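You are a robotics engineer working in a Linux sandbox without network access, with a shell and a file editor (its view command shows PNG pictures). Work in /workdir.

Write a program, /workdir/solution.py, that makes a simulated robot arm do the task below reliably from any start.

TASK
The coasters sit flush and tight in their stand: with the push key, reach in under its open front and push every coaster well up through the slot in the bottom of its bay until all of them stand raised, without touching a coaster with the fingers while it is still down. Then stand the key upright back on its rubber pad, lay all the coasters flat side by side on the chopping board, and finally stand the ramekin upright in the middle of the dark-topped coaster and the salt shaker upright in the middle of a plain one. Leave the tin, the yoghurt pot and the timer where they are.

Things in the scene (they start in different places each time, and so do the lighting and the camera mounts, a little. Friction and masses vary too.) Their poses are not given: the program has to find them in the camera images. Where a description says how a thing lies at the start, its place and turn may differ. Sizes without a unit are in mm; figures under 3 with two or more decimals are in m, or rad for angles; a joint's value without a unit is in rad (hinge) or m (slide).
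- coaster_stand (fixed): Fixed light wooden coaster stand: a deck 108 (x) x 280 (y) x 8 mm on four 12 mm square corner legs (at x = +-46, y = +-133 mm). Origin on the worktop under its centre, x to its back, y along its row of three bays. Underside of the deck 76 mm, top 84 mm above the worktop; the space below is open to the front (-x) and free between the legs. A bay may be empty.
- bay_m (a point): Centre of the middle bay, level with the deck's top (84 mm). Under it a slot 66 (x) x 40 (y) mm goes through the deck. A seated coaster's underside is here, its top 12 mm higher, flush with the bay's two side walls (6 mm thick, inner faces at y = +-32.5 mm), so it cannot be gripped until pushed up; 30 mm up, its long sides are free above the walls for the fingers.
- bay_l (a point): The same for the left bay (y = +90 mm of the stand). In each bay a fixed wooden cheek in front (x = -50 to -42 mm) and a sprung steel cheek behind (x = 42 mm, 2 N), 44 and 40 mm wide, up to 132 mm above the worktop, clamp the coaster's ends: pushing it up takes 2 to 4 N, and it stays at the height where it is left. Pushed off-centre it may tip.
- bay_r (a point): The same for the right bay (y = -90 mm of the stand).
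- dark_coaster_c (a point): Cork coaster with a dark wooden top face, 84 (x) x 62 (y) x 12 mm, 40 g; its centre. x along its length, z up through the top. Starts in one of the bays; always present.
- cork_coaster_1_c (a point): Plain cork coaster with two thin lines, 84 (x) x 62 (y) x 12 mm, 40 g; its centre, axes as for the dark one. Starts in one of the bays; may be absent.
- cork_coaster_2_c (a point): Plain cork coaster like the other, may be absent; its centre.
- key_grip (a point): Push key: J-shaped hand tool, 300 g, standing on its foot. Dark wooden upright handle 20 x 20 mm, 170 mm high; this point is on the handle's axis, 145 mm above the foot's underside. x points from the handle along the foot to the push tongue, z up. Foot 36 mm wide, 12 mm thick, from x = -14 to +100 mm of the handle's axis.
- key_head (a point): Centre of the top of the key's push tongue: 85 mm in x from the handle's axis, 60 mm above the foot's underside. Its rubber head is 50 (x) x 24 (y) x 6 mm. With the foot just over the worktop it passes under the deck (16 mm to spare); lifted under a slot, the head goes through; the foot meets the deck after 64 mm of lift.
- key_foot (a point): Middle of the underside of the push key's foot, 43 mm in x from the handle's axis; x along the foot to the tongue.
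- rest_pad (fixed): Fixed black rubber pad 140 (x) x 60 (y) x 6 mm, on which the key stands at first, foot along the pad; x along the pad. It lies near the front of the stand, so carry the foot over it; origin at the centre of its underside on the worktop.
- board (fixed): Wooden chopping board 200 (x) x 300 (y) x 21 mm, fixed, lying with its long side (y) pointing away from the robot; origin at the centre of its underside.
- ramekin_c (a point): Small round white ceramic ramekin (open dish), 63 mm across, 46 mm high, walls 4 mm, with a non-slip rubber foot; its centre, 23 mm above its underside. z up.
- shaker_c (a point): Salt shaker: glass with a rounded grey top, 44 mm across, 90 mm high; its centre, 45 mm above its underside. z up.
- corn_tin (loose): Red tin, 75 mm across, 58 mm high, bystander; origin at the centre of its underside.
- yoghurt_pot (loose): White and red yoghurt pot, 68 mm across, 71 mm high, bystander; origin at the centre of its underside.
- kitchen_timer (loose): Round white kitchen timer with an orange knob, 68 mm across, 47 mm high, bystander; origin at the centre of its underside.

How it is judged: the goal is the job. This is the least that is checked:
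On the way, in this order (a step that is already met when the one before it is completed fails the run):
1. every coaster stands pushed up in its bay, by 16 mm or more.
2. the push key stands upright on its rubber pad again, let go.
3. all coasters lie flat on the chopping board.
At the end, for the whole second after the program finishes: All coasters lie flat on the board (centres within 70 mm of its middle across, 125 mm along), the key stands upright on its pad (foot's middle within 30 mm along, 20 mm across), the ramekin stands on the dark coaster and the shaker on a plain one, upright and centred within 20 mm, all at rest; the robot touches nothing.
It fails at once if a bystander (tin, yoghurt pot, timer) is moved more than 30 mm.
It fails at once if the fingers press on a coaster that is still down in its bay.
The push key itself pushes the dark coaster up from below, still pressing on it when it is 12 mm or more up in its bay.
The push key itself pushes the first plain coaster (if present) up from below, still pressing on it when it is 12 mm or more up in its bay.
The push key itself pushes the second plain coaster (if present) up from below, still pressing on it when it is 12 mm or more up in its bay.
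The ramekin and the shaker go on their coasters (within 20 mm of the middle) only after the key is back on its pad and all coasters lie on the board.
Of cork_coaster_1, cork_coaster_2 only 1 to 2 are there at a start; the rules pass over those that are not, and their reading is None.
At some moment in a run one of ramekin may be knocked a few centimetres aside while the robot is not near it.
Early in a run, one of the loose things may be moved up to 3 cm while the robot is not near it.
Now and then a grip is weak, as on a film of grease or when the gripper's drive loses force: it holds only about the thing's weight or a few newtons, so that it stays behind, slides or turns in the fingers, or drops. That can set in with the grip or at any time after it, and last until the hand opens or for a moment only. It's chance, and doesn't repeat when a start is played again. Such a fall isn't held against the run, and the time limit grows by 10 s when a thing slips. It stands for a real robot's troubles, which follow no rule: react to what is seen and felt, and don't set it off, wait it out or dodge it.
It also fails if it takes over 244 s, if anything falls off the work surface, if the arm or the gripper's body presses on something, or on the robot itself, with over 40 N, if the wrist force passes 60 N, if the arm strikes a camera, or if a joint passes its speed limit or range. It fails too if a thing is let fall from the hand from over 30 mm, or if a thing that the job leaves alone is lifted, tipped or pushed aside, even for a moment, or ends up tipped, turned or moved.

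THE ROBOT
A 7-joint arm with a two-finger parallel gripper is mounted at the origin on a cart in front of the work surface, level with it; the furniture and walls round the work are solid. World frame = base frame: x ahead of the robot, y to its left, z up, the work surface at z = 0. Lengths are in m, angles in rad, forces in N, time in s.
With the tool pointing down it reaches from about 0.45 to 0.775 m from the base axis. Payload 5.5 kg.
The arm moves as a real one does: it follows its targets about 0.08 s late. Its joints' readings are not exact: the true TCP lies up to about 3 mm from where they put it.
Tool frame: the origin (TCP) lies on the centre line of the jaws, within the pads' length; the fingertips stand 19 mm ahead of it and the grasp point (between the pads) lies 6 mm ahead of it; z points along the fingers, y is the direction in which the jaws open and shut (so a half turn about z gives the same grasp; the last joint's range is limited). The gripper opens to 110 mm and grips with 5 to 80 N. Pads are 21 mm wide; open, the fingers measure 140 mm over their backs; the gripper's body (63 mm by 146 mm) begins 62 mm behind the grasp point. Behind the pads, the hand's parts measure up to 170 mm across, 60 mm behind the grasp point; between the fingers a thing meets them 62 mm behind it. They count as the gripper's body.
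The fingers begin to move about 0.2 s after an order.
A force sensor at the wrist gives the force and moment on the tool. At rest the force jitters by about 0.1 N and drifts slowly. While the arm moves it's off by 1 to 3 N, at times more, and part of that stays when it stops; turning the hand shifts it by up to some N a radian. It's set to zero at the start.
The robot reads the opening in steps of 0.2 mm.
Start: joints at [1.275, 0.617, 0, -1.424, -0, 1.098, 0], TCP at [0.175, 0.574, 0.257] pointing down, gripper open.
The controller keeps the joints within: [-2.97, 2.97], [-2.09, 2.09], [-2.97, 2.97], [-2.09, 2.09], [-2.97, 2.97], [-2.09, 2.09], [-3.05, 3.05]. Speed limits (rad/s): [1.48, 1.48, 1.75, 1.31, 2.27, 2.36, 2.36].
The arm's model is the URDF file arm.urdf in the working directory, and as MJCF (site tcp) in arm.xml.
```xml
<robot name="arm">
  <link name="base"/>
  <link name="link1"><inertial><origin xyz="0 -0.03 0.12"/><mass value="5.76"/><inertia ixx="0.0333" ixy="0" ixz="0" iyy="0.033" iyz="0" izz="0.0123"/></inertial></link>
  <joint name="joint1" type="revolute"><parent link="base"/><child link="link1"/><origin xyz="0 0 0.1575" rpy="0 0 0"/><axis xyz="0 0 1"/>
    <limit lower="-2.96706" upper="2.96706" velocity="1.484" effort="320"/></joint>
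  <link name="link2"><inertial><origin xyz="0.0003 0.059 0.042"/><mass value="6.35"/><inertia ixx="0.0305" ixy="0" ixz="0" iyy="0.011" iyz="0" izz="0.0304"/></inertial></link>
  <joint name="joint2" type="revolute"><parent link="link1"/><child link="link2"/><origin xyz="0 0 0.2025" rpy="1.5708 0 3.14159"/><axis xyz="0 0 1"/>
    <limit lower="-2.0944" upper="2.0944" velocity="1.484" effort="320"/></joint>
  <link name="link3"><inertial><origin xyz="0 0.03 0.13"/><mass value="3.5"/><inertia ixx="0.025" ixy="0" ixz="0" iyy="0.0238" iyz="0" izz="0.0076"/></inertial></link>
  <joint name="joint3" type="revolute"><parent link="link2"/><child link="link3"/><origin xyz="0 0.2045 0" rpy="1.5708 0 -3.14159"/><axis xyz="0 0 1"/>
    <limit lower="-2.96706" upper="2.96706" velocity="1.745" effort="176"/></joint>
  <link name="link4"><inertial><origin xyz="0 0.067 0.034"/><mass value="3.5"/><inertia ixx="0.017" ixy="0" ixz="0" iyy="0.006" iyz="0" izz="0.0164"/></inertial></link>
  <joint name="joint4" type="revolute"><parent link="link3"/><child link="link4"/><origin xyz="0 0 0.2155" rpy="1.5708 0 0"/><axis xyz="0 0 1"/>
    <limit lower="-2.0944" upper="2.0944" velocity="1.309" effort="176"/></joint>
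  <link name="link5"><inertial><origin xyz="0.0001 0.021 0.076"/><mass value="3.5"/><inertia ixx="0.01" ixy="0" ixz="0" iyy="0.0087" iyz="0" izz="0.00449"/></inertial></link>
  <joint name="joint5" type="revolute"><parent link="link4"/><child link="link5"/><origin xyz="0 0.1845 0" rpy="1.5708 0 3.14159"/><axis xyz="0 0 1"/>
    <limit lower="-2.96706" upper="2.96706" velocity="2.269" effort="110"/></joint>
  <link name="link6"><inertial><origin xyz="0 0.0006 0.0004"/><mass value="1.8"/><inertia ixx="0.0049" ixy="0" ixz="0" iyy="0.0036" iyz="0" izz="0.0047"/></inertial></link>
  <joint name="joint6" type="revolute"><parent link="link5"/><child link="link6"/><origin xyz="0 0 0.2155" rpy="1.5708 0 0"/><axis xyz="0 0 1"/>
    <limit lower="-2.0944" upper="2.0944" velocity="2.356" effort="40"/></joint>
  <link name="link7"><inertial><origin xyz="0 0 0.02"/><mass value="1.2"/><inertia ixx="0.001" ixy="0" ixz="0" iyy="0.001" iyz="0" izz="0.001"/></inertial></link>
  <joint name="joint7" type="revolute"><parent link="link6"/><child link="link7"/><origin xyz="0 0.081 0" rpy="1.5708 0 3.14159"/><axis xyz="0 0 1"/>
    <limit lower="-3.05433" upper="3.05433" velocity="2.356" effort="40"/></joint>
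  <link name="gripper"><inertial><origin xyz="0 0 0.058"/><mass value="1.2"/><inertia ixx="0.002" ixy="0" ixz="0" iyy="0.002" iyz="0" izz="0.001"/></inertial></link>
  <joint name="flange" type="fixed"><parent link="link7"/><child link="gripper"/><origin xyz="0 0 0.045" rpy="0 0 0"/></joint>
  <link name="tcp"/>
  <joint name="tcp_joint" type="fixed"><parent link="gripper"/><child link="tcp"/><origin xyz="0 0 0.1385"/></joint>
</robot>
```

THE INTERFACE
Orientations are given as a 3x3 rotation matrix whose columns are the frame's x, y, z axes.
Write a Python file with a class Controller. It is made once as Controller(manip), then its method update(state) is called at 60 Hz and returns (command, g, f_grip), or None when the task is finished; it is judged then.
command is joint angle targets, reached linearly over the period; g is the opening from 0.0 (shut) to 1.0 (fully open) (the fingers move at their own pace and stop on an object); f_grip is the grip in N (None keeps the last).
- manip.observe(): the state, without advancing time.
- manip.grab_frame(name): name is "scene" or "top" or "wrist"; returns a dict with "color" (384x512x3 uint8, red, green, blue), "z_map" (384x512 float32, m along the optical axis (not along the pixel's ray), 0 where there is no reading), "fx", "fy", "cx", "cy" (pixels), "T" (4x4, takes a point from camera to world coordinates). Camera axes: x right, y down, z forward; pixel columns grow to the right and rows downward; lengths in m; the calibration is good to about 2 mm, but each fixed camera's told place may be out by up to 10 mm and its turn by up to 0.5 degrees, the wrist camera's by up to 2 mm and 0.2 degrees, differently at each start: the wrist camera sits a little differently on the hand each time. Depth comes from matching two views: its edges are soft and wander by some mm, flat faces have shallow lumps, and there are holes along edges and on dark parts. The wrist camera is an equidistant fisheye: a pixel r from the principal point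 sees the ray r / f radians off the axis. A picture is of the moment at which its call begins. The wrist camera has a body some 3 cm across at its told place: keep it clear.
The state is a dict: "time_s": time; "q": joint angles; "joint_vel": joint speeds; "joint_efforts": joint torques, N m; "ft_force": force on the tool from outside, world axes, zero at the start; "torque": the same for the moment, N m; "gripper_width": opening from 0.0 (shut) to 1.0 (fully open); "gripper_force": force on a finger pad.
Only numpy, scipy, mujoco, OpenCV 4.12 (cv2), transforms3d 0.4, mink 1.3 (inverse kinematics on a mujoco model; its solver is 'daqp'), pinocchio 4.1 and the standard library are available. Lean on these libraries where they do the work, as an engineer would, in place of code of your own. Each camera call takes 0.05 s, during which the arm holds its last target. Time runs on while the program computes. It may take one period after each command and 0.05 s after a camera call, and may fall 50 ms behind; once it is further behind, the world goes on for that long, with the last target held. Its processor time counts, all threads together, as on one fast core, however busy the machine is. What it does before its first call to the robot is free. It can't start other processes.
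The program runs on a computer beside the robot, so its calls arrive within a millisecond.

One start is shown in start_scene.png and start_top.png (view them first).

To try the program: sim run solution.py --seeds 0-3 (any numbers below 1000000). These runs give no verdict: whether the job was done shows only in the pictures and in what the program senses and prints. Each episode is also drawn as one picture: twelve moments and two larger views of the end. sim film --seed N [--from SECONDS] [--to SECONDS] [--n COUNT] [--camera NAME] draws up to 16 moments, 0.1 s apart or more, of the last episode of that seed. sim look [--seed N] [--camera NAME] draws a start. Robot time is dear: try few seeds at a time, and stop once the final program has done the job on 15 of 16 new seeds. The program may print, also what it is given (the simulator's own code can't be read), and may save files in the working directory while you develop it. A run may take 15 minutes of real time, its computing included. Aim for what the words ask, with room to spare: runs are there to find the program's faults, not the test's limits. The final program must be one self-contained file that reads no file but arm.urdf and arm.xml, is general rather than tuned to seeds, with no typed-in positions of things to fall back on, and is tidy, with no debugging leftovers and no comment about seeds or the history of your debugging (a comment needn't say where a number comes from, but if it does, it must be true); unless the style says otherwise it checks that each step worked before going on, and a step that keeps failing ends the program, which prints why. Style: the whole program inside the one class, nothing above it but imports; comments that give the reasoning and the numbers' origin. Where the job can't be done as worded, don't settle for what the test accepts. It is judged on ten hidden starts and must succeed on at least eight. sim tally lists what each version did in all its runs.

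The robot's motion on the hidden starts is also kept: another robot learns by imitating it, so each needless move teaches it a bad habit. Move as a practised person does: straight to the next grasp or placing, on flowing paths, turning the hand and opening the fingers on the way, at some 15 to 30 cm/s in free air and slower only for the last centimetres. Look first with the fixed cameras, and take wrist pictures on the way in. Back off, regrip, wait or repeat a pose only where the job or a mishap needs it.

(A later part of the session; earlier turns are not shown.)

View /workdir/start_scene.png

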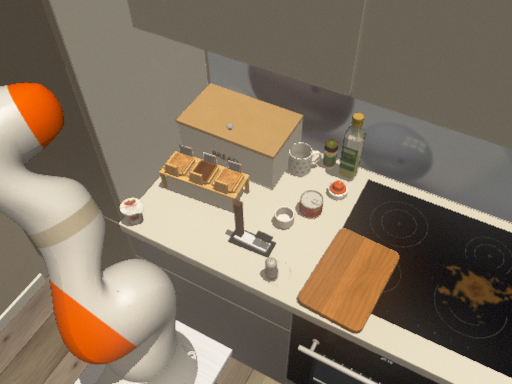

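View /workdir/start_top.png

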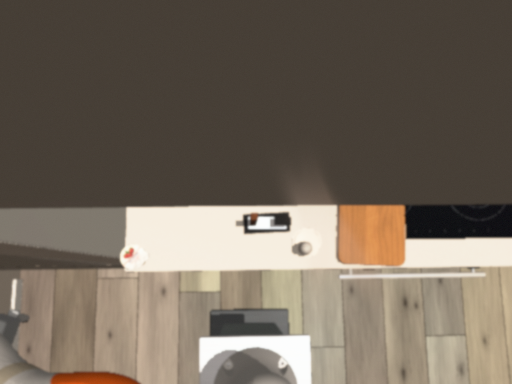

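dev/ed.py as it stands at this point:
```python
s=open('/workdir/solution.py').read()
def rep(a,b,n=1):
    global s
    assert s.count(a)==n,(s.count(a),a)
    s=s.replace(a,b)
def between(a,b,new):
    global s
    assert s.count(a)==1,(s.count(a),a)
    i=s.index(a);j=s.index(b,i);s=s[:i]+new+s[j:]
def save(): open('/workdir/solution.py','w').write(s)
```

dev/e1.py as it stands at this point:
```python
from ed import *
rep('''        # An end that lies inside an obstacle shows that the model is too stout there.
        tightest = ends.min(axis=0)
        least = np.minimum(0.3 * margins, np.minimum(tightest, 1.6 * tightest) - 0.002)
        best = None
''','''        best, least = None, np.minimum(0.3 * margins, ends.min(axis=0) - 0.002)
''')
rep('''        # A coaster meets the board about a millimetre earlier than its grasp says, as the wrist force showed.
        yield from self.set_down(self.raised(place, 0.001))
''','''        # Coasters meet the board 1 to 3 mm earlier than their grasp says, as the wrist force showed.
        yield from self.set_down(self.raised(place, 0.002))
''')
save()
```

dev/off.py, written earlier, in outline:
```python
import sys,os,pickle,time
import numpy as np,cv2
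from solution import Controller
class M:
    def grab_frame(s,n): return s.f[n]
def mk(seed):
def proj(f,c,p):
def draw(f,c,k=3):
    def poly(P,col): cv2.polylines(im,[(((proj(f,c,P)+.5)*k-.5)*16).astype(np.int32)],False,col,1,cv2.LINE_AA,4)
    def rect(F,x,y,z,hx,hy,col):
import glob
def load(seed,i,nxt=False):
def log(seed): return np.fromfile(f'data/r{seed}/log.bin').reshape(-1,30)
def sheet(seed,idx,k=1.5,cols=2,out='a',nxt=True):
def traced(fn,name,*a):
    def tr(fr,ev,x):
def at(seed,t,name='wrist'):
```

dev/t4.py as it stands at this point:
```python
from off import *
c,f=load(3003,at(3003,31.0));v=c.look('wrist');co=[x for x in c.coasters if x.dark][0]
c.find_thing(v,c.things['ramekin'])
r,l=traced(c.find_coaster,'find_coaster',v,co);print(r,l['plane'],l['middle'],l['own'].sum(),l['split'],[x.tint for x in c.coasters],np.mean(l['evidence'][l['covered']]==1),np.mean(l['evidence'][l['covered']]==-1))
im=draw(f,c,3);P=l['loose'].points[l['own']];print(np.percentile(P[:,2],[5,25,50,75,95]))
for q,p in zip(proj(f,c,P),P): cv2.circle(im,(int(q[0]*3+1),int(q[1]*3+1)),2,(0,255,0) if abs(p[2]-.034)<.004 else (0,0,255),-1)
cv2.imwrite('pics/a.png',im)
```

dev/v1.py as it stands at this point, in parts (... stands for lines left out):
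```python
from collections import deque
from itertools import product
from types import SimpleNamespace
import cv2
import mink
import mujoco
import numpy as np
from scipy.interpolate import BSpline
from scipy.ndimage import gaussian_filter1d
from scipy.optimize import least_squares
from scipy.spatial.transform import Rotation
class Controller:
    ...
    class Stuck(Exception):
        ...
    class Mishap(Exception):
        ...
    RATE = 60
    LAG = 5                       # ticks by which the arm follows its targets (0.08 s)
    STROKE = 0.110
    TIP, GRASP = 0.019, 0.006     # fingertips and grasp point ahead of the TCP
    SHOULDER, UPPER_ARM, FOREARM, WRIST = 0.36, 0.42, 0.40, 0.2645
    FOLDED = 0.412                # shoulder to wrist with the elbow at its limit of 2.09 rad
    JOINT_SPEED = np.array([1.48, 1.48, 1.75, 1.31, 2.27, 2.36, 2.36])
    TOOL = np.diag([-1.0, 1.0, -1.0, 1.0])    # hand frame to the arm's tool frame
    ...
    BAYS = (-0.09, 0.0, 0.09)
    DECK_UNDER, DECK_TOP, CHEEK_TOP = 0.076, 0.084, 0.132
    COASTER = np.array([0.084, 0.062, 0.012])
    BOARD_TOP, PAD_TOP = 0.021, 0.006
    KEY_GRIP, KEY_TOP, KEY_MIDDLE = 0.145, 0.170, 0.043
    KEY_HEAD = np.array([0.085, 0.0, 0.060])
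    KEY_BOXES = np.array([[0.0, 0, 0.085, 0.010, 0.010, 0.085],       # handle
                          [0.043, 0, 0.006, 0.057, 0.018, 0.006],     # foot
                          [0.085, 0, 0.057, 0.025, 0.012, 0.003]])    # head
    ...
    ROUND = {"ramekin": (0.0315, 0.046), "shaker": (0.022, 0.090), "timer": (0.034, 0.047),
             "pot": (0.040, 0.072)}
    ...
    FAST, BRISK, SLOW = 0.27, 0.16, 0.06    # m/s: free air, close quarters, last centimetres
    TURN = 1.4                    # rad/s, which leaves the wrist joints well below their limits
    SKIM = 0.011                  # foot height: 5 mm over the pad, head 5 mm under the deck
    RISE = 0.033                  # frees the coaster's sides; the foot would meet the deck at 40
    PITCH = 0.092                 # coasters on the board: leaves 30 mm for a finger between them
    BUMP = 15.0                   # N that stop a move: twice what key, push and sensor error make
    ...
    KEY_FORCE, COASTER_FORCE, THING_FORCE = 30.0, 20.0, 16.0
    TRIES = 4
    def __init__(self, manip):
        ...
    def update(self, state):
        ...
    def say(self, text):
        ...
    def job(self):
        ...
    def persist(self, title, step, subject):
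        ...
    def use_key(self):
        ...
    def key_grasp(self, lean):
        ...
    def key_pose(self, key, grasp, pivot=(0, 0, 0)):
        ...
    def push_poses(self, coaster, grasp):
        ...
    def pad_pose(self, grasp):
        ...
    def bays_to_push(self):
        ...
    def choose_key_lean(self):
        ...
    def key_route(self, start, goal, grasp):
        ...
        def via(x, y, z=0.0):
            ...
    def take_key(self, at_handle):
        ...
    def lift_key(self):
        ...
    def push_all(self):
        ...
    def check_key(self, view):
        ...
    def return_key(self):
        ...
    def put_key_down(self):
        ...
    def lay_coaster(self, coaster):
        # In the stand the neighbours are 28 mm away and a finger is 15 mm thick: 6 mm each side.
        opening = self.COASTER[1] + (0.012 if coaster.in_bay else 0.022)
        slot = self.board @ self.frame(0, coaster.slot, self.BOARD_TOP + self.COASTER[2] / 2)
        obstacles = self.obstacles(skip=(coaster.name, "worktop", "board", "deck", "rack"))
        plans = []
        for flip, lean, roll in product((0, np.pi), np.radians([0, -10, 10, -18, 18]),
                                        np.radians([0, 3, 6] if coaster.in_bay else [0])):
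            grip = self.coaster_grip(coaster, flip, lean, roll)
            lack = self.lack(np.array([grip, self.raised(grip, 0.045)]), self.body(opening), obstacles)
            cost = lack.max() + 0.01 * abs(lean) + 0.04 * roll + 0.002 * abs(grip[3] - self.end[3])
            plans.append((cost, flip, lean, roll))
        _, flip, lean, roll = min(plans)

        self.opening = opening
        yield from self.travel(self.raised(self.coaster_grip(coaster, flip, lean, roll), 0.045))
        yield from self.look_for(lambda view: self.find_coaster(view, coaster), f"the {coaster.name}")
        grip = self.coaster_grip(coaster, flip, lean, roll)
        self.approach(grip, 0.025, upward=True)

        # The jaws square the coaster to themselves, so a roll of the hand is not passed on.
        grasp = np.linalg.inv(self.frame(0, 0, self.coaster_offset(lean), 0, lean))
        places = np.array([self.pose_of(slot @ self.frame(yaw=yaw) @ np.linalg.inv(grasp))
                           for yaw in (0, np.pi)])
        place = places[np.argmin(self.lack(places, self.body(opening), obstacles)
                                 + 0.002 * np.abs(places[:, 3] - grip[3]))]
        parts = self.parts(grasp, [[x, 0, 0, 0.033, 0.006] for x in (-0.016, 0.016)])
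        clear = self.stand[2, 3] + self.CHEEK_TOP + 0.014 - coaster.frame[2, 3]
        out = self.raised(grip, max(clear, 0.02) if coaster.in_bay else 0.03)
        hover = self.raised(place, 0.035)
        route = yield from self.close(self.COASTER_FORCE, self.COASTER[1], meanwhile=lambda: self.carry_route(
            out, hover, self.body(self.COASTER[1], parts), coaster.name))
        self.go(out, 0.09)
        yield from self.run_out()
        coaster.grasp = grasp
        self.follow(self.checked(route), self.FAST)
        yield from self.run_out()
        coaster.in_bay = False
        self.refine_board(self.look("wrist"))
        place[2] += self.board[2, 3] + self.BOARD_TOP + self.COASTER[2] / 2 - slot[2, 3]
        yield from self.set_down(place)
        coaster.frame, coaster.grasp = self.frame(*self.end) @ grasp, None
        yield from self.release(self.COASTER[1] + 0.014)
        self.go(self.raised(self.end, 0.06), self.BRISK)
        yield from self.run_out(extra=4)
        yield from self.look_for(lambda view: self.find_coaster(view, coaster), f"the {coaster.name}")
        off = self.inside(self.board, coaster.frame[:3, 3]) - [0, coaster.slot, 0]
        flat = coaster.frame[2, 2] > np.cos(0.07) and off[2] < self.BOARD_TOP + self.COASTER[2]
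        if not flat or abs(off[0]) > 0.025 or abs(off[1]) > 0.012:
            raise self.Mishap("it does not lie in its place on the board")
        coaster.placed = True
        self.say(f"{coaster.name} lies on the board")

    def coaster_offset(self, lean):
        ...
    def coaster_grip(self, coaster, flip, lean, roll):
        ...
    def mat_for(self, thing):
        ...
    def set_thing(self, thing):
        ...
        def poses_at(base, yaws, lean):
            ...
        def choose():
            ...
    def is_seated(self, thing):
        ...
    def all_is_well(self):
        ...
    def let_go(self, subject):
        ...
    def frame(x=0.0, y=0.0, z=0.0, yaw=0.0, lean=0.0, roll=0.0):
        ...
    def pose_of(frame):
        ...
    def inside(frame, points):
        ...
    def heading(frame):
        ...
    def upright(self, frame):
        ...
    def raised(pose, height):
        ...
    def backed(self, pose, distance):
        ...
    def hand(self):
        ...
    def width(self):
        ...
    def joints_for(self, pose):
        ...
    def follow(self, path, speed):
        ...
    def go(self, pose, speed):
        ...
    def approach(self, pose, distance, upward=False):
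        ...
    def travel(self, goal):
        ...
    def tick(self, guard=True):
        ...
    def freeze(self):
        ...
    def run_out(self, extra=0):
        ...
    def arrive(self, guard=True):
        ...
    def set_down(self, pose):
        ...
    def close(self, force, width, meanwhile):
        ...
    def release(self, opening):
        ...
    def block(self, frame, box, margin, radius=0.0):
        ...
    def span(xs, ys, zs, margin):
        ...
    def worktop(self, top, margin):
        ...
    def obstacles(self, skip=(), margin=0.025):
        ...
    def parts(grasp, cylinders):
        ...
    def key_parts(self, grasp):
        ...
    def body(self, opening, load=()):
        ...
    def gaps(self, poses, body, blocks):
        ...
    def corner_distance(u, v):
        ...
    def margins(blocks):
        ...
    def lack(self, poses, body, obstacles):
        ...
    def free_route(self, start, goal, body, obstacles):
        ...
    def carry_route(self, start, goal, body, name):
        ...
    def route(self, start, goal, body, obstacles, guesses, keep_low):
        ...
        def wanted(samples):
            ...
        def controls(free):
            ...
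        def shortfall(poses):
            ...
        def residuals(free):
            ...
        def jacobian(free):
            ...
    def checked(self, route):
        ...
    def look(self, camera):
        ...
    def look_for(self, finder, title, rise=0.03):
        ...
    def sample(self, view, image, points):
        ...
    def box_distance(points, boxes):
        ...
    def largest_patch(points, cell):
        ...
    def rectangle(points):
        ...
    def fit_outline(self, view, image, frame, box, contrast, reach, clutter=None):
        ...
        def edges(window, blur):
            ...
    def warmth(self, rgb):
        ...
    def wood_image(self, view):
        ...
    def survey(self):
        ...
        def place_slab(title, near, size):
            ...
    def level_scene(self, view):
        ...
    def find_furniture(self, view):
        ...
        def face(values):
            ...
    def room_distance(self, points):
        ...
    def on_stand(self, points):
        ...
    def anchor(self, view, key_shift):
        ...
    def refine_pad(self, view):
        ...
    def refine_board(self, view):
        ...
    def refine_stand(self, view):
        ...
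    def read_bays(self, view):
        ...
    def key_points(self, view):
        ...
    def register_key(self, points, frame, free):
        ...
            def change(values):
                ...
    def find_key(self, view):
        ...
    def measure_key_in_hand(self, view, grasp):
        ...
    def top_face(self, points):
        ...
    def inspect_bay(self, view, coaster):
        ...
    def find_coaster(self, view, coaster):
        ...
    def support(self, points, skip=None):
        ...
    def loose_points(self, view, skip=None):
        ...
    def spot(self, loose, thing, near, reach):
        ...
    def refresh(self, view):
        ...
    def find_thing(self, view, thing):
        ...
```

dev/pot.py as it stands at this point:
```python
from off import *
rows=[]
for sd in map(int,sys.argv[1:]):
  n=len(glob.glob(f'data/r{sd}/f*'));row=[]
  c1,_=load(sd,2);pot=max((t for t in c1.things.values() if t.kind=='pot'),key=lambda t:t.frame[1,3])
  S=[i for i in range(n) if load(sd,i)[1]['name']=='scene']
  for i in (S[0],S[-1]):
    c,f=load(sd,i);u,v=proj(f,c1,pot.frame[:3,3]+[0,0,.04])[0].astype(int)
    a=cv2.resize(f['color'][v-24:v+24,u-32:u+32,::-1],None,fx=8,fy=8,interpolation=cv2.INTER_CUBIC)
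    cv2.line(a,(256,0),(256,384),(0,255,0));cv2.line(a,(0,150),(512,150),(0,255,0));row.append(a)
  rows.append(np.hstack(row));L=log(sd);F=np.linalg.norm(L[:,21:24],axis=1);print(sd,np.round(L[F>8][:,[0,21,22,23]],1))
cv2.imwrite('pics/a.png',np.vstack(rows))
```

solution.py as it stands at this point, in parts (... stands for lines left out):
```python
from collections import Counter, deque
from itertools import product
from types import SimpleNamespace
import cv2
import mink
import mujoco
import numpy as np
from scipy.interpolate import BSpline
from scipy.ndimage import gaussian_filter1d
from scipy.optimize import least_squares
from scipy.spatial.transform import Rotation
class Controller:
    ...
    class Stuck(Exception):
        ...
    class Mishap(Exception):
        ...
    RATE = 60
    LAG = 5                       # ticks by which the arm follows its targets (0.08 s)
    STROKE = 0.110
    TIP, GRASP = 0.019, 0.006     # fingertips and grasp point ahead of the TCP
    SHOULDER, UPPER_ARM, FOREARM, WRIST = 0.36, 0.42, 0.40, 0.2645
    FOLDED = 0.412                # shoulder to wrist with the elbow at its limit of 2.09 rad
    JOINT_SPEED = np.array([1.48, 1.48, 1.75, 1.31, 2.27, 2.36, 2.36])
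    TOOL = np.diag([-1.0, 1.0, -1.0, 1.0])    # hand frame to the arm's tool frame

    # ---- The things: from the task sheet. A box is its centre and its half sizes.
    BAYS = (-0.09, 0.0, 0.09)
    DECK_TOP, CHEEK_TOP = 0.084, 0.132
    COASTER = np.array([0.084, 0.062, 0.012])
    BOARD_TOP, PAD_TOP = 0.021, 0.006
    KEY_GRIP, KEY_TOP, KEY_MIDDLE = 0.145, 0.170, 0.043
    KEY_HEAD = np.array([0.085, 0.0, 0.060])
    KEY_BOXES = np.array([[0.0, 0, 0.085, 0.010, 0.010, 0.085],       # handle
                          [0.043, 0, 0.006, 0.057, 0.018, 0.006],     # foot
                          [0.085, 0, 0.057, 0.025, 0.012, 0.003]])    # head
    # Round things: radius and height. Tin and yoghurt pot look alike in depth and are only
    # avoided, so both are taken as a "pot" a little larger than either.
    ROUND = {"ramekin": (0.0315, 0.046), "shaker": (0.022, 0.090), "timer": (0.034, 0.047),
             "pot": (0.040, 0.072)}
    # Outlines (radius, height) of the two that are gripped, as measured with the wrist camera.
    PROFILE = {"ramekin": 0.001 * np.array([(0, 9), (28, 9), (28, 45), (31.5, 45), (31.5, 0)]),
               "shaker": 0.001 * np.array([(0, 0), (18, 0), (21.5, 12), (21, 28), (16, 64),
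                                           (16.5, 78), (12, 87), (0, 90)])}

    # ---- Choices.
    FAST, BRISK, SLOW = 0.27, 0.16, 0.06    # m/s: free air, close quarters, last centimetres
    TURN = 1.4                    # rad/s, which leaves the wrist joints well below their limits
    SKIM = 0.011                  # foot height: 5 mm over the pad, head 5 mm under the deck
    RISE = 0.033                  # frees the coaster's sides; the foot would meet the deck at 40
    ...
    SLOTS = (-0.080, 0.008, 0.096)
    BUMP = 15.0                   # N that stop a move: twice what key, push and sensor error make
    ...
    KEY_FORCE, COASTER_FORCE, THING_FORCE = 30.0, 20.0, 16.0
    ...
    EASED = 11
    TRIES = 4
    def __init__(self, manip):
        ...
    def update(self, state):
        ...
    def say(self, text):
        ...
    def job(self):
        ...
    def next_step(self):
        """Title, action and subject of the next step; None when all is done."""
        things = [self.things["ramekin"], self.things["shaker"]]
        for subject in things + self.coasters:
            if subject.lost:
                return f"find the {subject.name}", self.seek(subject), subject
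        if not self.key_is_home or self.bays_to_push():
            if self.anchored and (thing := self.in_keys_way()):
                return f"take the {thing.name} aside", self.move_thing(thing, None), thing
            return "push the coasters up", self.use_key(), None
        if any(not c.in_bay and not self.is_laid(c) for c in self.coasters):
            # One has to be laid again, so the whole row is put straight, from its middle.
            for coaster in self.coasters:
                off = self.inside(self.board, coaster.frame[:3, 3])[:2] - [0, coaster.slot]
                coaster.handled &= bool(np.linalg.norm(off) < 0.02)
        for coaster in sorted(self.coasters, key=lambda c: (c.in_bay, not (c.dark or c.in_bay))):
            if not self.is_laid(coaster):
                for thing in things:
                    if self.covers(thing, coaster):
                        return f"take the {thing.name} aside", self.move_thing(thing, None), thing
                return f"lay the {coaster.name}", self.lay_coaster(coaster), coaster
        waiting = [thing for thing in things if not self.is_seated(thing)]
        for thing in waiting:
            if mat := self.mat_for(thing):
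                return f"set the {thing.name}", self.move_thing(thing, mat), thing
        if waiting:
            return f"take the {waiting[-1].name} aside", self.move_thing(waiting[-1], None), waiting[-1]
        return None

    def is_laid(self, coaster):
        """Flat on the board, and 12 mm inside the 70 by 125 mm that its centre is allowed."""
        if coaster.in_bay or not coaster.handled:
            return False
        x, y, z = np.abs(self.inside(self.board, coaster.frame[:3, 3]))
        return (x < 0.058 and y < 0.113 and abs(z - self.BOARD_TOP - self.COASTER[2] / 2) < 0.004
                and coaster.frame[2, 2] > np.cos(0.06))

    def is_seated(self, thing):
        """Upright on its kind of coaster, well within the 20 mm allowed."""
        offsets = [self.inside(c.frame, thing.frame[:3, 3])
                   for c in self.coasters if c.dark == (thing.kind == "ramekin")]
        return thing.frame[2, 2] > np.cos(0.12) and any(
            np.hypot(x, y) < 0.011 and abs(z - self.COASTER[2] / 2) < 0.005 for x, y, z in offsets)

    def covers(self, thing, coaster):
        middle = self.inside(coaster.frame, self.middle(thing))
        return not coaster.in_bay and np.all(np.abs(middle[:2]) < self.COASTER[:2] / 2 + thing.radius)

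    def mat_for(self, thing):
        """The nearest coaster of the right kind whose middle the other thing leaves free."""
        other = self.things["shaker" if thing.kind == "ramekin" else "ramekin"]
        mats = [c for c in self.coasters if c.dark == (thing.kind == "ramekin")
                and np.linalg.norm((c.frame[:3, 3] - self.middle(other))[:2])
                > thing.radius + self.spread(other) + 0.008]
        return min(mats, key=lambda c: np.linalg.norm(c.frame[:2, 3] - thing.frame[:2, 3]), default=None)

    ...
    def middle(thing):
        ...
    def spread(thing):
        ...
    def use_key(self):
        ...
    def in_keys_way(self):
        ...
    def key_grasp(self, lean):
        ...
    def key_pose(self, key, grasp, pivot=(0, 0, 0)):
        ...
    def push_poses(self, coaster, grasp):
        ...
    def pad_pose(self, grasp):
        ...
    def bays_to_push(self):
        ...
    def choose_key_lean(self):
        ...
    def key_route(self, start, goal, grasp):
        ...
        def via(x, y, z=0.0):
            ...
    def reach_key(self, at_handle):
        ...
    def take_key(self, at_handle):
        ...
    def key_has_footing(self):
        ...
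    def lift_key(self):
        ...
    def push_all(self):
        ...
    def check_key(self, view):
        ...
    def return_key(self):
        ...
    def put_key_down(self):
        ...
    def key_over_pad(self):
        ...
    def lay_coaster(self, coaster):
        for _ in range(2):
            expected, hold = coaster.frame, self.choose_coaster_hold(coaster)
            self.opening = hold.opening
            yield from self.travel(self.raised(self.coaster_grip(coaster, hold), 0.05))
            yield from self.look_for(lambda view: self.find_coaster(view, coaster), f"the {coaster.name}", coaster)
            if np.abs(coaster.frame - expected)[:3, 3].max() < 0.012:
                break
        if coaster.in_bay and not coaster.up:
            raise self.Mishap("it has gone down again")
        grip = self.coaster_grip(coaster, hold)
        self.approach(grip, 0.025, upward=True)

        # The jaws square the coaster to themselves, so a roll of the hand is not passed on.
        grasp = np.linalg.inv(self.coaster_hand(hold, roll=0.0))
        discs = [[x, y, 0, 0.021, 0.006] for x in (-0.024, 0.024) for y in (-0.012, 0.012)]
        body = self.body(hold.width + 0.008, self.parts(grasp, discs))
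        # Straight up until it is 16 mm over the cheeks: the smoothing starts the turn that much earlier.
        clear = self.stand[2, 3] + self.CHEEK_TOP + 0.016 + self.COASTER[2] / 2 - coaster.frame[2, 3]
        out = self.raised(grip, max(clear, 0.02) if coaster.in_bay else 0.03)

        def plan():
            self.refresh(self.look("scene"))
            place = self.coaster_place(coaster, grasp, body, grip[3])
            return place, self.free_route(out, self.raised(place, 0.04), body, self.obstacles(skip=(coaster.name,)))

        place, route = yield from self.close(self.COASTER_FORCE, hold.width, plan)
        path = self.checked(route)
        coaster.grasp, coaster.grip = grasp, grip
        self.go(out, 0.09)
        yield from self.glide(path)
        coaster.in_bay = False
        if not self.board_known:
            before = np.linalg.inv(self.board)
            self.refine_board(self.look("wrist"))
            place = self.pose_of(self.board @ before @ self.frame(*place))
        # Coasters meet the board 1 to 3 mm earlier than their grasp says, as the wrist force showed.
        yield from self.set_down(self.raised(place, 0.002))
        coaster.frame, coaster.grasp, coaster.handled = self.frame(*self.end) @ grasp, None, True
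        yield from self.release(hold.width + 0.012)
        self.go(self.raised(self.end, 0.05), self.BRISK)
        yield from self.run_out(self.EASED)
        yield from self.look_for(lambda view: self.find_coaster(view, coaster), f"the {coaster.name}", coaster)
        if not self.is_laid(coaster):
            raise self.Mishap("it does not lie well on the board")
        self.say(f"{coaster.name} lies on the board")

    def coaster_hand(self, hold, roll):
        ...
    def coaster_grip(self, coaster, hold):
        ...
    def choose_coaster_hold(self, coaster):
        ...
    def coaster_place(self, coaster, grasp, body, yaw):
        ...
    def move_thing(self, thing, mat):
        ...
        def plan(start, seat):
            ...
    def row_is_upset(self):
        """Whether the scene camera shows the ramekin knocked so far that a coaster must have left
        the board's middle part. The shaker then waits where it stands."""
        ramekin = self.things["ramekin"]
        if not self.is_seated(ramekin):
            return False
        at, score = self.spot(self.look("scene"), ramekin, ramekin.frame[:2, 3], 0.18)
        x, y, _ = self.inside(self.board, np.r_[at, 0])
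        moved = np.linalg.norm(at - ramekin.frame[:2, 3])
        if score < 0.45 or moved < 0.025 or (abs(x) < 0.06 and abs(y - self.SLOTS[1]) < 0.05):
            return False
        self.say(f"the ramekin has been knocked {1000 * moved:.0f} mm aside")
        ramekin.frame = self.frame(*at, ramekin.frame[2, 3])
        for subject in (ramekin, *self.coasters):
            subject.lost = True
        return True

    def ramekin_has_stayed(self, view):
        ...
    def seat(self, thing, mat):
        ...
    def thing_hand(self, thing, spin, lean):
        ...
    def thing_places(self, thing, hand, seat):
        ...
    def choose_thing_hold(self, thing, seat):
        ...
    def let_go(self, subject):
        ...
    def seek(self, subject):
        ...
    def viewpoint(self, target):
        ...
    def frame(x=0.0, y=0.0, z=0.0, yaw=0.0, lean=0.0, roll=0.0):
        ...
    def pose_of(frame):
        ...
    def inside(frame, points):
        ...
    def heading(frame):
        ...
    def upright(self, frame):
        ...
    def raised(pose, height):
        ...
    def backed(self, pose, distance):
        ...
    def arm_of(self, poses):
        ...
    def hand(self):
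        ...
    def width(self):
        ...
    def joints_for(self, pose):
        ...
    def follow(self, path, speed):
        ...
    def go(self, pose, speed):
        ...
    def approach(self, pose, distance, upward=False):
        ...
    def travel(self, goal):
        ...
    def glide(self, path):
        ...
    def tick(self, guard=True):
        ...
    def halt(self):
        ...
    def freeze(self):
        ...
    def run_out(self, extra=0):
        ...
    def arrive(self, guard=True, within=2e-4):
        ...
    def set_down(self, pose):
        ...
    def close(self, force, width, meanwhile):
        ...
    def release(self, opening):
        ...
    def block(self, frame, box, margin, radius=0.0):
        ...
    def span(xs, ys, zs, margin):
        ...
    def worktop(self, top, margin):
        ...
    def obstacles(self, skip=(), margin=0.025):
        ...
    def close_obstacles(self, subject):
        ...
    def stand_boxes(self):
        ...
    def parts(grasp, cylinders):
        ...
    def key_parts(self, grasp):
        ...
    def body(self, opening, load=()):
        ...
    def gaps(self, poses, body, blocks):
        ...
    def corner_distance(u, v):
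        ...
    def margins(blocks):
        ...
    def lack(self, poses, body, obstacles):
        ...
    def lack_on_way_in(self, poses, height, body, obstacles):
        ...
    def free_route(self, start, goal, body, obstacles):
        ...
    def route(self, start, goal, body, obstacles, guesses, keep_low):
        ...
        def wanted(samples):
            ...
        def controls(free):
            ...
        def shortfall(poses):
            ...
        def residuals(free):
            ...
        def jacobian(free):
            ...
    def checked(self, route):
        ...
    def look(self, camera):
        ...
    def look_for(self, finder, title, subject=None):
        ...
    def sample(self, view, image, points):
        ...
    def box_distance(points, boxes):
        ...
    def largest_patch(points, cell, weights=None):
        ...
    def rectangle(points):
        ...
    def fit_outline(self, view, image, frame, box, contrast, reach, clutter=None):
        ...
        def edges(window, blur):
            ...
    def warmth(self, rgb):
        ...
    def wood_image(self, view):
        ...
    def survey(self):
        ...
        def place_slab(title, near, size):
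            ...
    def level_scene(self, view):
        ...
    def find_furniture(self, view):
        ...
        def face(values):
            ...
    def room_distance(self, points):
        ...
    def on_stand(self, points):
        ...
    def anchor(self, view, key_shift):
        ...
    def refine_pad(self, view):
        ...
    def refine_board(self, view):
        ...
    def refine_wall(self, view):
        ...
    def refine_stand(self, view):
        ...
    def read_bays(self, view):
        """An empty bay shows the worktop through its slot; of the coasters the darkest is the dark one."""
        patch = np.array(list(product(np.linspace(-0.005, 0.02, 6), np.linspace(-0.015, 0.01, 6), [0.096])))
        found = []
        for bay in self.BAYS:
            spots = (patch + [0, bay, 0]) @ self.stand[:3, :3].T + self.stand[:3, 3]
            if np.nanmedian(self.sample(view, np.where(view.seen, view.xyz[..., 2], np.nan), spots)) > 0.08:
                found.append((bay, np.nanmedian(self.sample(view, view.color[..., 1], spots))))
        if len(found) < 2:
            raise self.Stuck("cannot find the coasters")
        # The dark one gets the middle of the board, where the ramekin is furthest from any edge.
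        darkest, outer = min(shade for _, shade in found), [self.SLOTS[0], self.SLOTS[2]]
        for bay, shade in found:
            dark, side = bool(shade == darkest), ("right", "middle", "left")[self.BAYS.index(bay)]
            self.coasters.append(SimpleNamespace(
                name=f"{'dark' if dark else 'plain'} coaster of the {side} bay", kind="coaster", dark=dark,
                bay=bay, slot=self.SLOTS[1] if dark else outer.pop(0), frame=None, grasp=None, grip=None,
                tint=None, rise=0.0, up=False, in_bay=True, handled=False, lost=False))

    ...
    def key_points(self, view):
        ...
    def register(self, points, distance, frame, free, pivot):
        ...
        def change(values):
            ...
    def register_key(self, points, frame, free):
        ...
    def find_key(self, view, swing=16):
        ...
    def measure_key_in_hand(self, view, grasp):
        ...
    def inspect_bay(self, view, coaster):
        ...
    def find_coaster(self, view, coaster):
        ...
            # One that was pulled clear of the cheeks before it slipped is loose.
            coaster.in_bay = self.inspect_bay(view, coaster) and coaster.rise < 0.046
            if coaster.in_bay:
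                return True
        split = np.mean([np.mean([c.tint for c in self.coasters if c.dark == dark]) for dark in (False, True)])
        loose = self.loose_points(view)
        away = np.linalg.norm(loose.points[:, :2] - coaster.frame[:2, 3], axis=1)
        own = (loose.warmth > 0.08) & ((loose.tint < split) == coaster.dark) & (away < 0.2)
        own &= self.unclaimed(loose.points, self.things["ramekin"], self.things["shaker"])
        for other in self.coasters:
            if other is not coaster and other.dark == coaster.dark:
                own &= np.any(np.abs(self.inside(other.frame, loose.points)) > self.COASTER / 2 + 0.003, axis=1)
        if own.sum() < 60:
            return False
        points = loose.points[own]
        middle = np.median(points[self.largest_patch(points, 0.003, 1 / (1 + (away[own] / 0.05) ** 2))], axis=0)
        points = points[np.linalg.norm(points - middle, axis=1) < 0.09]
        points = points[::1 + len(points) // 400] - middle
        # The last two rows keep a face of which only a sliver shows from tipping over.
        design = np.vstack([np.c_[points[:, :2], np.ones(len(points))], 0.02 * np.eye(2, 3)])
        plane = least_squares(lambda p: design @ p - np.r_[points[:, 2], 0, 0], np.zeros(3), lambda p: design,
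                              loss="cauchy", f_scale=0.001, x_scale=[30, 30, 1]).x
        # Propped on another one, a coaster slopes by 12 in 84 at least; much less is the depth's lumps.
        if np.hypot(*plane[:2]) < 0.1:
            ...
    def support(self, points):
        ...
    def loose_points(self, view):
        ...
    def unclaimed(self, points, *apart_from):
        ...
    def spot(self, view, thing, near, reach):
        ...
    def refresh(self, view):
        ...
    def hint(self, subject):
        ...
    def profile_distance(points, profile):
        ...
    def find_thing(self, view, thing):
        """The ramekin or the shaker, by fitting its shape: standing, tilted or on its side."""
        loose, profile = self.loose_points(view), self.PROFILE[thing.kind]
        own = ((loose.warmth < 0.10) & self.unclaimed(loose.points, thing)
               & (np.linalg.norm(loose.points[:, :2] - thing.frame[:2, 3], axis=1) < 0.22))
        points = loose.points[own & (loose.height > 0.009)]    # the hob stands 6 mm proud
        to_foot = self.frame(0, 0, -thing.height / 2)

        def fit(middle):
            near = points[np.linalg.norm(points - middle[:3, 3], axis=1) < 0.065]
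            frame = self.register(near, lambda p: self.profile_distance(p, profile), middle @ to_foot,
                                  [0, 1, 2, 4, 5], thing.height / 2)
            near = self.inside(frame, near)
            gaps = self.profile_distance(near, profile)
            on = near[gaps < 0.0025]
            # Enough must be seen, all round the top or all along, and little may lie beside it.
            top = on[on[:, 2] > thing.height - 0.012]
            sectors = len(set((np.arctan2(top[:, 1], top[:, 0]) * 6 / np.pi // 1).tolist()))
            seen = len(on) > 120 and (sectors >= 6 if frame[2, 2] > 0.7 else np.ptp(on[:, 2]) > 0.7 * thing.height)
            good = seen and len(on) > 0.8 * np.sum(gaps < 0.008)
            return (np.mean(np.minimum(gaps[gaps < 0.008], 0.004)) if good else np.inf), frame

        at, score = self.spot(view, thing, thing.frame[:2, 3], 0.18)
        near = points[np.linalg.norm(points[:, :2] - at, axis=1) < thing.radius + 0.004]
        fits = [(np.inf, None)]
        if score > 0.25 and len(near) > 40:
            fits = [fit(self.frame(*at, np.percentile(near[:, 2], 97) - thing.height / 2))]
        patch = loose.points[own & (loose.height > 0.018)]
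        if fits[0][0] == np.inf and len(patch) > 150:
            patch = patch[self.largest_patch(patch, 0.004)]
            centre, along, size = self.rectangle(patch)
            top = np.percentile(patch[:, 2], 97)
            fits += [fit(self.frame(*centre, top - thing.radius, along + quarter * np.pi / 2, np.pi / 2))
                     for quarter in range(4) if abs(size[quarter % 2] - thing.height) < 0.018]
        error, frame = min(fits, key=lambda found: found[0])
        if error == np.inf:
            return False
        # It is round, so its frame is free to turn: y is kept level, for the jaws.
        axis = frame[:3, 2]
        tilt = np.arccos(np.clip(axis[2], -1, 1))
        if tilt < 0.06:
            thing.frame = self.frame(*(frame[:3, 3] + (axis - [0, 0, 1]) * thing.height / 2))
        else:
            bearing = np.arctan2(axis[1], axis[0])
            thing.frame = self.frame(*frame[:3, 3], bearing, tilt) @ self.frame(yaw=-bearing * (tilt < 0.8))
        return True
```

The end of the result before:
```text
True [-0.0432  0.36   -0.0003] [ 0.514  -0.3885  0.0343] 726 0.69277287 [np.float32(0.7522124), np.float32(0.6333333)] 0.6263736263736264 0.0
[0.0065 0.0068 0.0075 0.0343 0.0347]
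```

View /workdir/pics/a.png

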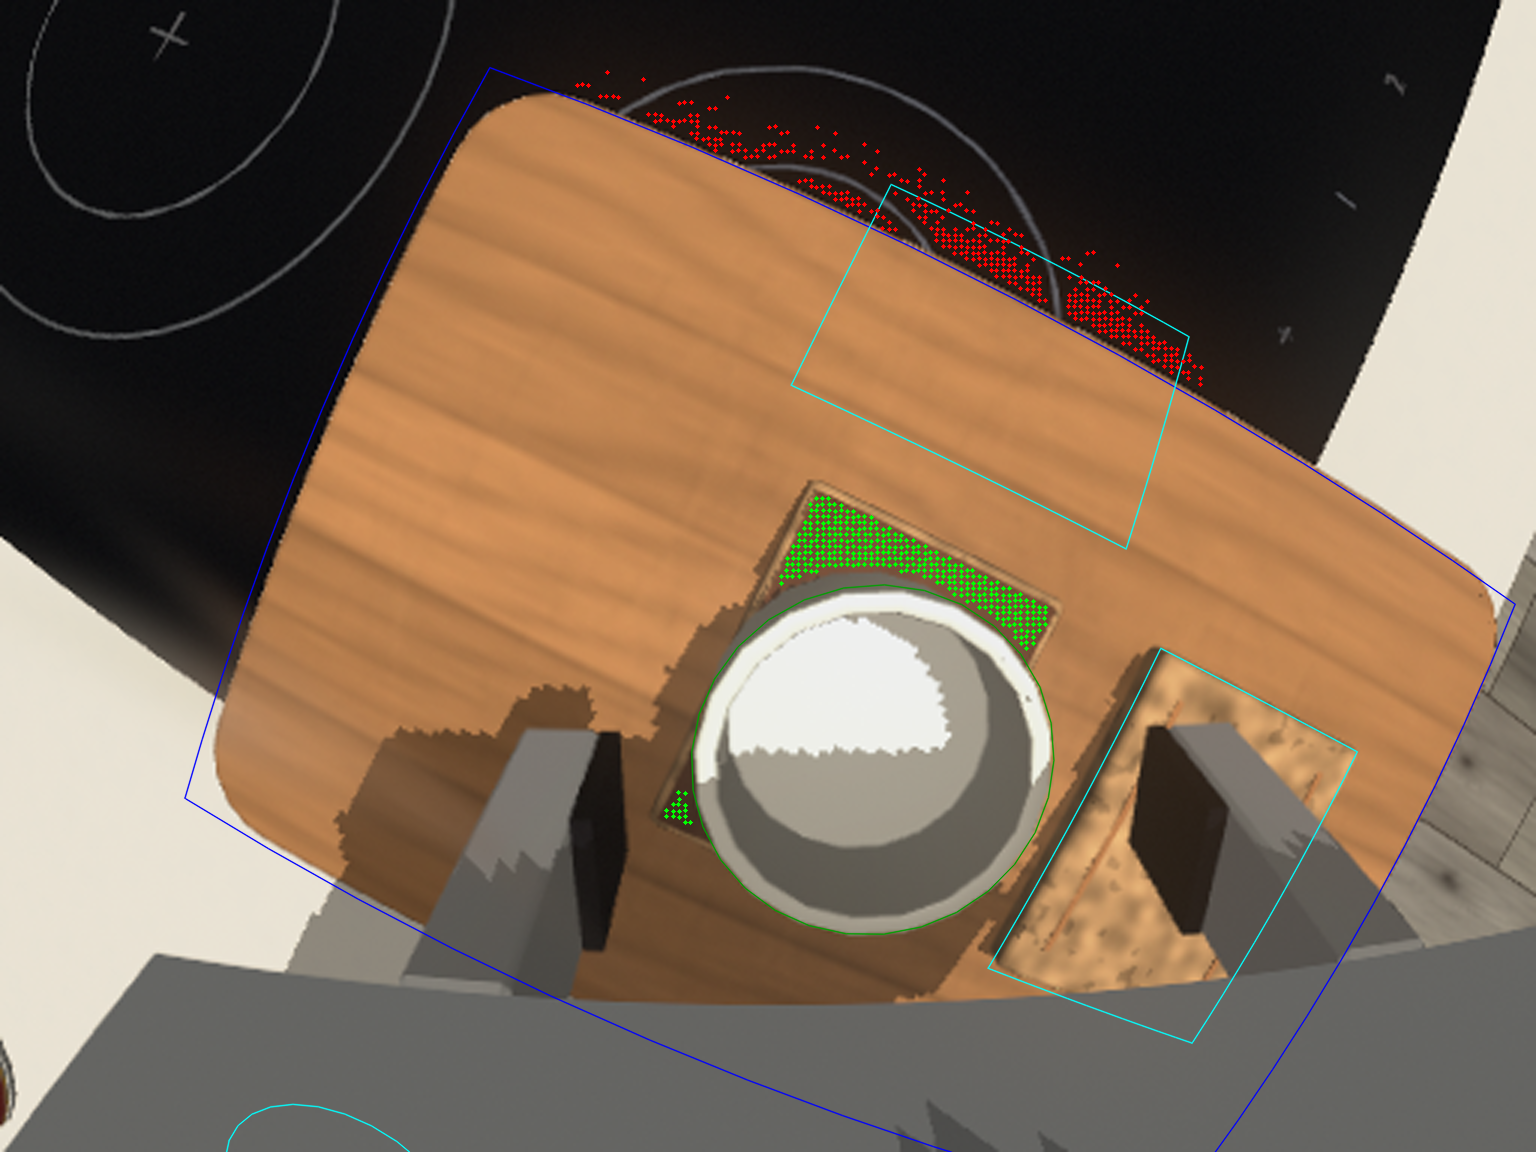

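```bash
cd /workdir && cp solution.py dev/v3.py && cat > dev/e1.py <<'E'
from ed import *
rep('''        own = (loose.warmth > 0.08) & ((loose.tint < split) == coaster.dark) & (away < 0.2)
''','''        own = (loose.warmth > 0.08) & ((loose.tint < split) == coaster.dark) & (away < 0.2)
        own &= loose.height > self.HOB + 0.003    # beside the board, the black hob glows brown
''')
rep('''        middle = np.median(points[self.largest_patch(points, 0.003, 1 / (1 + (away[own] / 0.05) ** 2))], axis=0)
        points = points[np.linalg.norm(points - middle, axis=1) < 0.09]
''','''        points = points[self.largest_patch(points, 0.003, 1 / (1 + (away[own] / 0.05) ** 2))]
        middle = np.median(points, axis=0)
''')
rep("        points = loose.points[own & (loose.height > 0.009)]    # the hob stands 6 mm proud\n","        points = loose.points[own & (loose.height > self.HOB + 0.003)]\n")
rep("    BOARD_TOP, PAD_TOP = 0.021, 0.006\n","    BOARD_TOP, PAD_TOP = 0.021, 0.006\n")
rep("    # Outlines (radius, height) of the two that are gripped, as measured with the wrist camera.\n",
    "    # Measured with the wrist camera: the height of the hob beside the board, and the\n    # outlines (radius, height) of the two round things that are gripped.\n    HOB = 0.006\n")
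rep('''            if np.abs(coaster.frame - expected)[:3, 3].max() < 0.012:
                break
''','''            if self.is_laid(coaster) or self.load_of(coaster):
                return    # the closer look calls for another step
            if np.abs(coaster.frame - expected)[:3, 3].max() < 0.012:
                break
''')
rep('''                for thing in things:
                    if self.covers(thing, coaster):
                        return f"take the {thing.name} aside", self.move_thing(thing, None), thing
''','''                if thing := self.load_of(coaster):
                    return f"take the {thing.name} aside", self.move_thing(thing, None), thing
''')
between('''    def covers(self, thing, coaster):''','''    def mat_for(self''','''    def load_of(self, coaster):
        """The ramekin or the shaker, if it stands on or over a coaster."""
        for thing in () if coaster.in_bay else (self.things["ramekin"], self.things["shaker"]):
            middle = self.inside(coaster.frame, self.middle(thing))
            if np.all(np.abs(middle[:2]) < self.COASTER[:2] / 2 + thing.radius):
                return thing
        return None

''')
rep('''                off = self.inside(self.board, coaster.frame[:3, 3])[:2] - [0, coaster.slot]
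                coaster.handled &= bool(np.linalg.norm(off) < 0.02)
''','''                if np.linalg.norm(self.inside(self.board, coaster.frame[:3, 3])[:2] - [0, coaster.slot]) > 0.02:
                    coaster.laid_at = None
''')
rep('''        """Flat on the board, and 12 mm inside the 70 by 125 mm that its centre is allowed."""
        if coaster.in_bay or not coaster.handled:
            return False
''','''        """Flat on the board, still in the row, and 12 mm inside the 70 by 125 mm that its centre is allowed."""
        if coaster.laid_at is None or np.linalg.norm(coaster.frame[:2, 3] - coaster.laid_at) > 0.03:
            return False
''')
rep('''        coaster.frame, coaster.grasp, coaster.handled = self.frame(*self.end) @ grasp, None, True
''','''        coaster.frame, coaster.grasp = self.frame(*self.end) @ grasp, None
        coaster.laid_at = coaster.frame[:2, 3]
''')
rep("handled=False","laid_at=None")
between('''        """Whether the scene camera shows the ramekin knocked so far''','''        self.say(f"the ramekin has been knocked''','''        """Whether the scene camera shows the ramekin knocked so far that its coaster must have
        left the row. The shaker then waits where it stands."""
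        ramekin = self.things["ramekin"]
        if not self.is_seated(ramekin):
            return False
        at, score = self.spot(self.look("scene"), ramekin, ramekin.frame[:2, 3], 0.18)
        moved = np.linalg.norm(at - ramekin.frame[:2, 3])
        if score < 0.45 or moved < 0.03:
            return False
''')
save()
E
cd dev && python3 e1.py; grep -n "handled\|covers" ../solution.py; cat > t4.py <<'E'
from off import *
import v3,copy
from multiprocessing import Pool
P=lambda c,F: np.round(c.pose_of(F)*[1000,1000,1000,57.3,57.3,57.3])
def one(sd):
    out=[];cnt=0
    for i in range(2,len(glob.glob(f'data/r{sd}/f*'))):
        c,f=load(sd,i)
        if f['name']!='wrist' or not any(x.frame is not None and not x.in_bay for x in c.coasters) or f['st']['gripper_force']>1: continue
        v=c.look('wrist')
        for co in c.coasters:
            if co.in_bay or np.linalg.norm(co.frame[:2,3]-c.hand()[:2,3])>.2: continue
            F=co.frame;a=v3.Controller.find_coaster(c,v,co);A=co.frame;co.frame=F;b=c.find_coaster(v,co);B=co.frame;co.frame=F;cnt+=1
            dist=lambda X,Y:np.linalg.norm((X-Y)[:3,3])
            if a!=b or dist(A,B)>.004 or abs(A[2,2]-B[2,2])>.004 or (b and dist(B,F)>.012): out.append(f"{sd}/{i} t={f['st']['time_s']:.1f} dark={co.dark} was {P(c,F)} old {a} {P(c,A)} new {b} {P(c,B)}")
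    return cnt,out
with Pool(4) as p: R=p.map(one,[2,3,4,5,6,7,8,9,10,12,42,57,64,1000,1003,2000,2001,3003])
print(sum(r[0] for r in R))
for _,o in R:
    for l in o: print(l)
E
python3 t4.py
```

```text
347
2/32 t=45.9 dark=True was [ 507. -344.   29.  -85.    1.   -0.] old True [ 566. -389.   28.  -75.    0.    0.] new True [ 566. -389.   29.  -75.    0.    0.]
2/32 t=45.9 dark=False was [ 596. -339.   28.  -85.    0.    0.] old True [ 615. -341.   28.  -73.    0.    0.] new True [ 615. -341.   28.  -73.    0.    0.]
2/35 t=51.8 dark=False was [ 420. -354.   28.  -85.    0.   -0.] old True [ 615. -343.   28.  -75.    0.    0.] new True [ 614. -342.   28.  -75.    0.    0.]
2/37 t=55.3 dark=False was [ 420. -354.   28.  -85.    0.   -0.] old True [ 422. -355.   27.  -85.    0.    0.] new True [ 502. -406.   13.  -90.   -1.  -16.]
2/38 t=56.1 dark=False was [ 420. -354.   28.  -85.    0.   -0.] old True [ 542. -344.   17. -129.  -32.  -42.] new True [ 603. -285.   16.  -89.   -1.   -9.]
2/40 t=59.3 dark=False was [ 420. -354.   28.  -85.    0.   -0.] old True [ 539. -346.   19.  -36.   40.  -45.] new False [ 420. -354.   28.  -85.    0.   -0.]
2/46 t=70.5 dark=False was [ 594. -336.   28.  -85.   -0.    0.] old True [ 507. -345.   27.  -85.    0.    0.] new True [ 418. -354.   27.  -89.    0.    0.]
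4/22 t=36.2 dark=False was [ 419. -345.   27.  -93.    0.   -0.] old True [ 423. -350.   26.  -91.    0.    0.] new True [ 524. -381.   16.  -90.    1.   -7.]
5/17 t=25.9 dark=False was [559. 214. 153.  -9.   0.   0.] old True [559. 253. 122.  -5.   0.   0.] new True [559. 253. 122.  -5.   0.   0.]
7/19 t=28.7 dark=False was [ 431. -360.   29.  -89.    0.   -0.] old True [ 515. -394.   16. -103.    1.   -9.] new True [ 541. -396.   17.  -89.    1.   -7.]
8/25 t=46.4 dark=False was [ 601. -351.   29.   94.    0.   -0.] old True [ 603. -346.   25.   94.    0.    0.] new False [ 601. -351.   29.   94.    0.   -0.]
9/22 t=35.3 dark=False was [ 422. -349.   29.  -90.   -0.   -0.] old True [ 426. -351.   28.  -90.    0.    0.] new True [ 537. -385.   18.  -90.   -0.   -7.]
9/28 t=44.9 dark=True was [ 509. -344.   31.   90.   -2.   -0.] old True [ 444. -418.   30.   76.    0.    0.] new True [ 444. -418.   30.   76.    0.    0.]
9/28 t=44.9 dark=False was [ 422. -349.   29.  -90.   -0.   -0.] old True [ 397. -357.   29. -108.    0.    0.] new True [ 397. -356.   29. -108.    0.    0.]
9/29 t=45.5 dark=False was [ 595. -347.   29.  -90.    2.   -1.] old True [ 530. -476.    2. -180.    0.    0.] new True [ 398. -356.   29. -104.    0.    0.]
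9/31 t=51.2 dark=False was [ 595. -347.   29.  -90.    2.   -1.] old True [ 454. -513.    2.  -90.    0.    0.] new True [ 398. -355.   29. -106.    0.    0.]
9/33 t=54.8 dark=False was [ 595. -347.   29.  -90.    2.   -1.] old True [ 594. -346.   28.  -90.    0.    0.] new True [ 515. -294.   13.  -90.    0.   16.]
9/37 t=60.4 dark=True was [ 511. -348.   29.   90.    0.    0.] old True [ 672. -345.    2.   72.    0.    0.] new False [ 511. -348.   29.   90.    0.    0.]
9/39 t=64.8 dark=True was [ 510. -347.   32.   90.   -4.   -0.] old True [ 560. -461.    0.    6.   -2.   20.] new True [ 509. -347.   30.   90.    0.    0.]
9/40 t=68.8 dark=True was [ 510. -347.   32.   90.   -4.   -0.] old True [ 655. -334.    2.   60.    0.    0.] new False [ 510. -347.   32.   90.   -4.   -0.]
9/43 t=73.2 dark=False was [ 595. -347.   29.  -90.    2.   -1.] old True [ 594. -345.   28.  -90.    0.    0.] new True [ 515. -295.   13.  -90.    0.   15.]
9/49 t=84.9 dark=True was [ 512. -347.   30.   88.   -0.   -0.] old True [ 494. -452.    4. -218.  -12.  -15.] new True [ 510. -346.   29.   90.    0.    0.]
10/39 t=49.8 dark=True was [ 511. -370.   28.  -99.    0.    0.] old True [ 579. -242.   18.  -94.  -17.   -1.] new True [ 579. -242.   18.  -94.  -17.   -1.]
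10/40 t=50.7 dark=True was [ 511. -370.   28.  -99.    0.    0.] old True [ 575. -241.   18.  -91.  -16.    0.] new True [ 575. -241.   18.  -91.  -16.    0.]
10/41 t=51.7 dark=True was [ 511. -370.   28.  -99.    0.    0.] old True [ 577. -243.   18.  -93.  -17.   -0.] new True [ 577. -243.   18.  -93.  -17.   -0.]
10/42 t=52.0 dark=True was [ 511. -370.   28.  -99.    0.    0.] old True [ 578. -242.   18.  -91.  -17.   -0.] new True [ 578. -242.   18.  -91.  -17.   -0.]
10/45 t=56.5 dark=True was [ 511. -370.   28.  -99.    0.    0.] old True [ 578. -248.   19.  -93.  -17.   -0.] new True [ 578. -248.   19.  -93.  -17.   -0.]
12/33 t=30.3 dark=True was [ 567. -213.    1.   57.    0.    0.] old True [597. -92.   8.  29.   0.   0.] new True [597. -92.   8.  29.   0.   0.]
12/43 t=51.4 dark=False was [ 424. -349.   28.  -91.    0.    0.] old True [ 428. -353.   28.  -91.    0.    0.] new True [ 600. -357.   29.  -93.    0.    0.]
12/56 t=66.9 dark=False was [ 423. -349.   28.  -91.    0.    0.] old True [ 596. -356.   27.  -95.    0.    0.] new True [ 596. -356.   27.  -95.    0.    0.]
57/31 t=37.8 dark=False was [ 428. -359.   29.  -85.    0.    0.] old True [ 504. -380.   14. -100.   -0.  -13.] new True [ 534. -386.   17.  -89.    0.   -8.]
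2000/19 t=34.8 dark=True was [ 516. -376.   30.  -88.    0.    0.] old True [ 660. -337.    3.  -90.    0.    0.] new False [ 516. -376.   30.  -88.    0.    0.]
2000/25 t=45.4 dark=True was [ 515. -375.   30.  -88.    0.    0.] old True [ 505. -481.    3.  -30.    0.    0.] new False [ 515. -375.   30.  -88.    0.    0.]
3003/19 t=31.0 dark=True was [ 503. -355.   29.  -86.    0.    0.] old True [ 510. -440.    9. -175.   -1.  -20.] new True [ 501. -353.   28.  -86.    0.    0.]
3003/20 t=32.1 dark=False was [ 416. -361.   28.  -86.    0.    0.] old True [ 402. -423.   22.  -93.   13.   -2.] new True [ 418. -364.   32.  -89.    6.   -1.]
3003/20 t=32.1 dark=True was [ 510. -440.    9. -175.   -1.  -20.] old True [ 502. -354.   29.   95.    0.    0.] new True [ 502. -354.   29.   95.    0.    0.]
3003/23 t=37.0 dark=False was [ 416. -361.   28.  -86.    0.    0.] old True [ 581. -348.   27.  -84.    0.    0.] new True [ 504. -302.    9.  -86.    0.   23.]
3003/26 t=41.6 dark=False was [ 416. -361.   28.  -86.    0.    0.] old True [ 582. -350.   28.  -84.    0.    0.] new True [ 582. -349.   28.  -84.    0.    0.]
```

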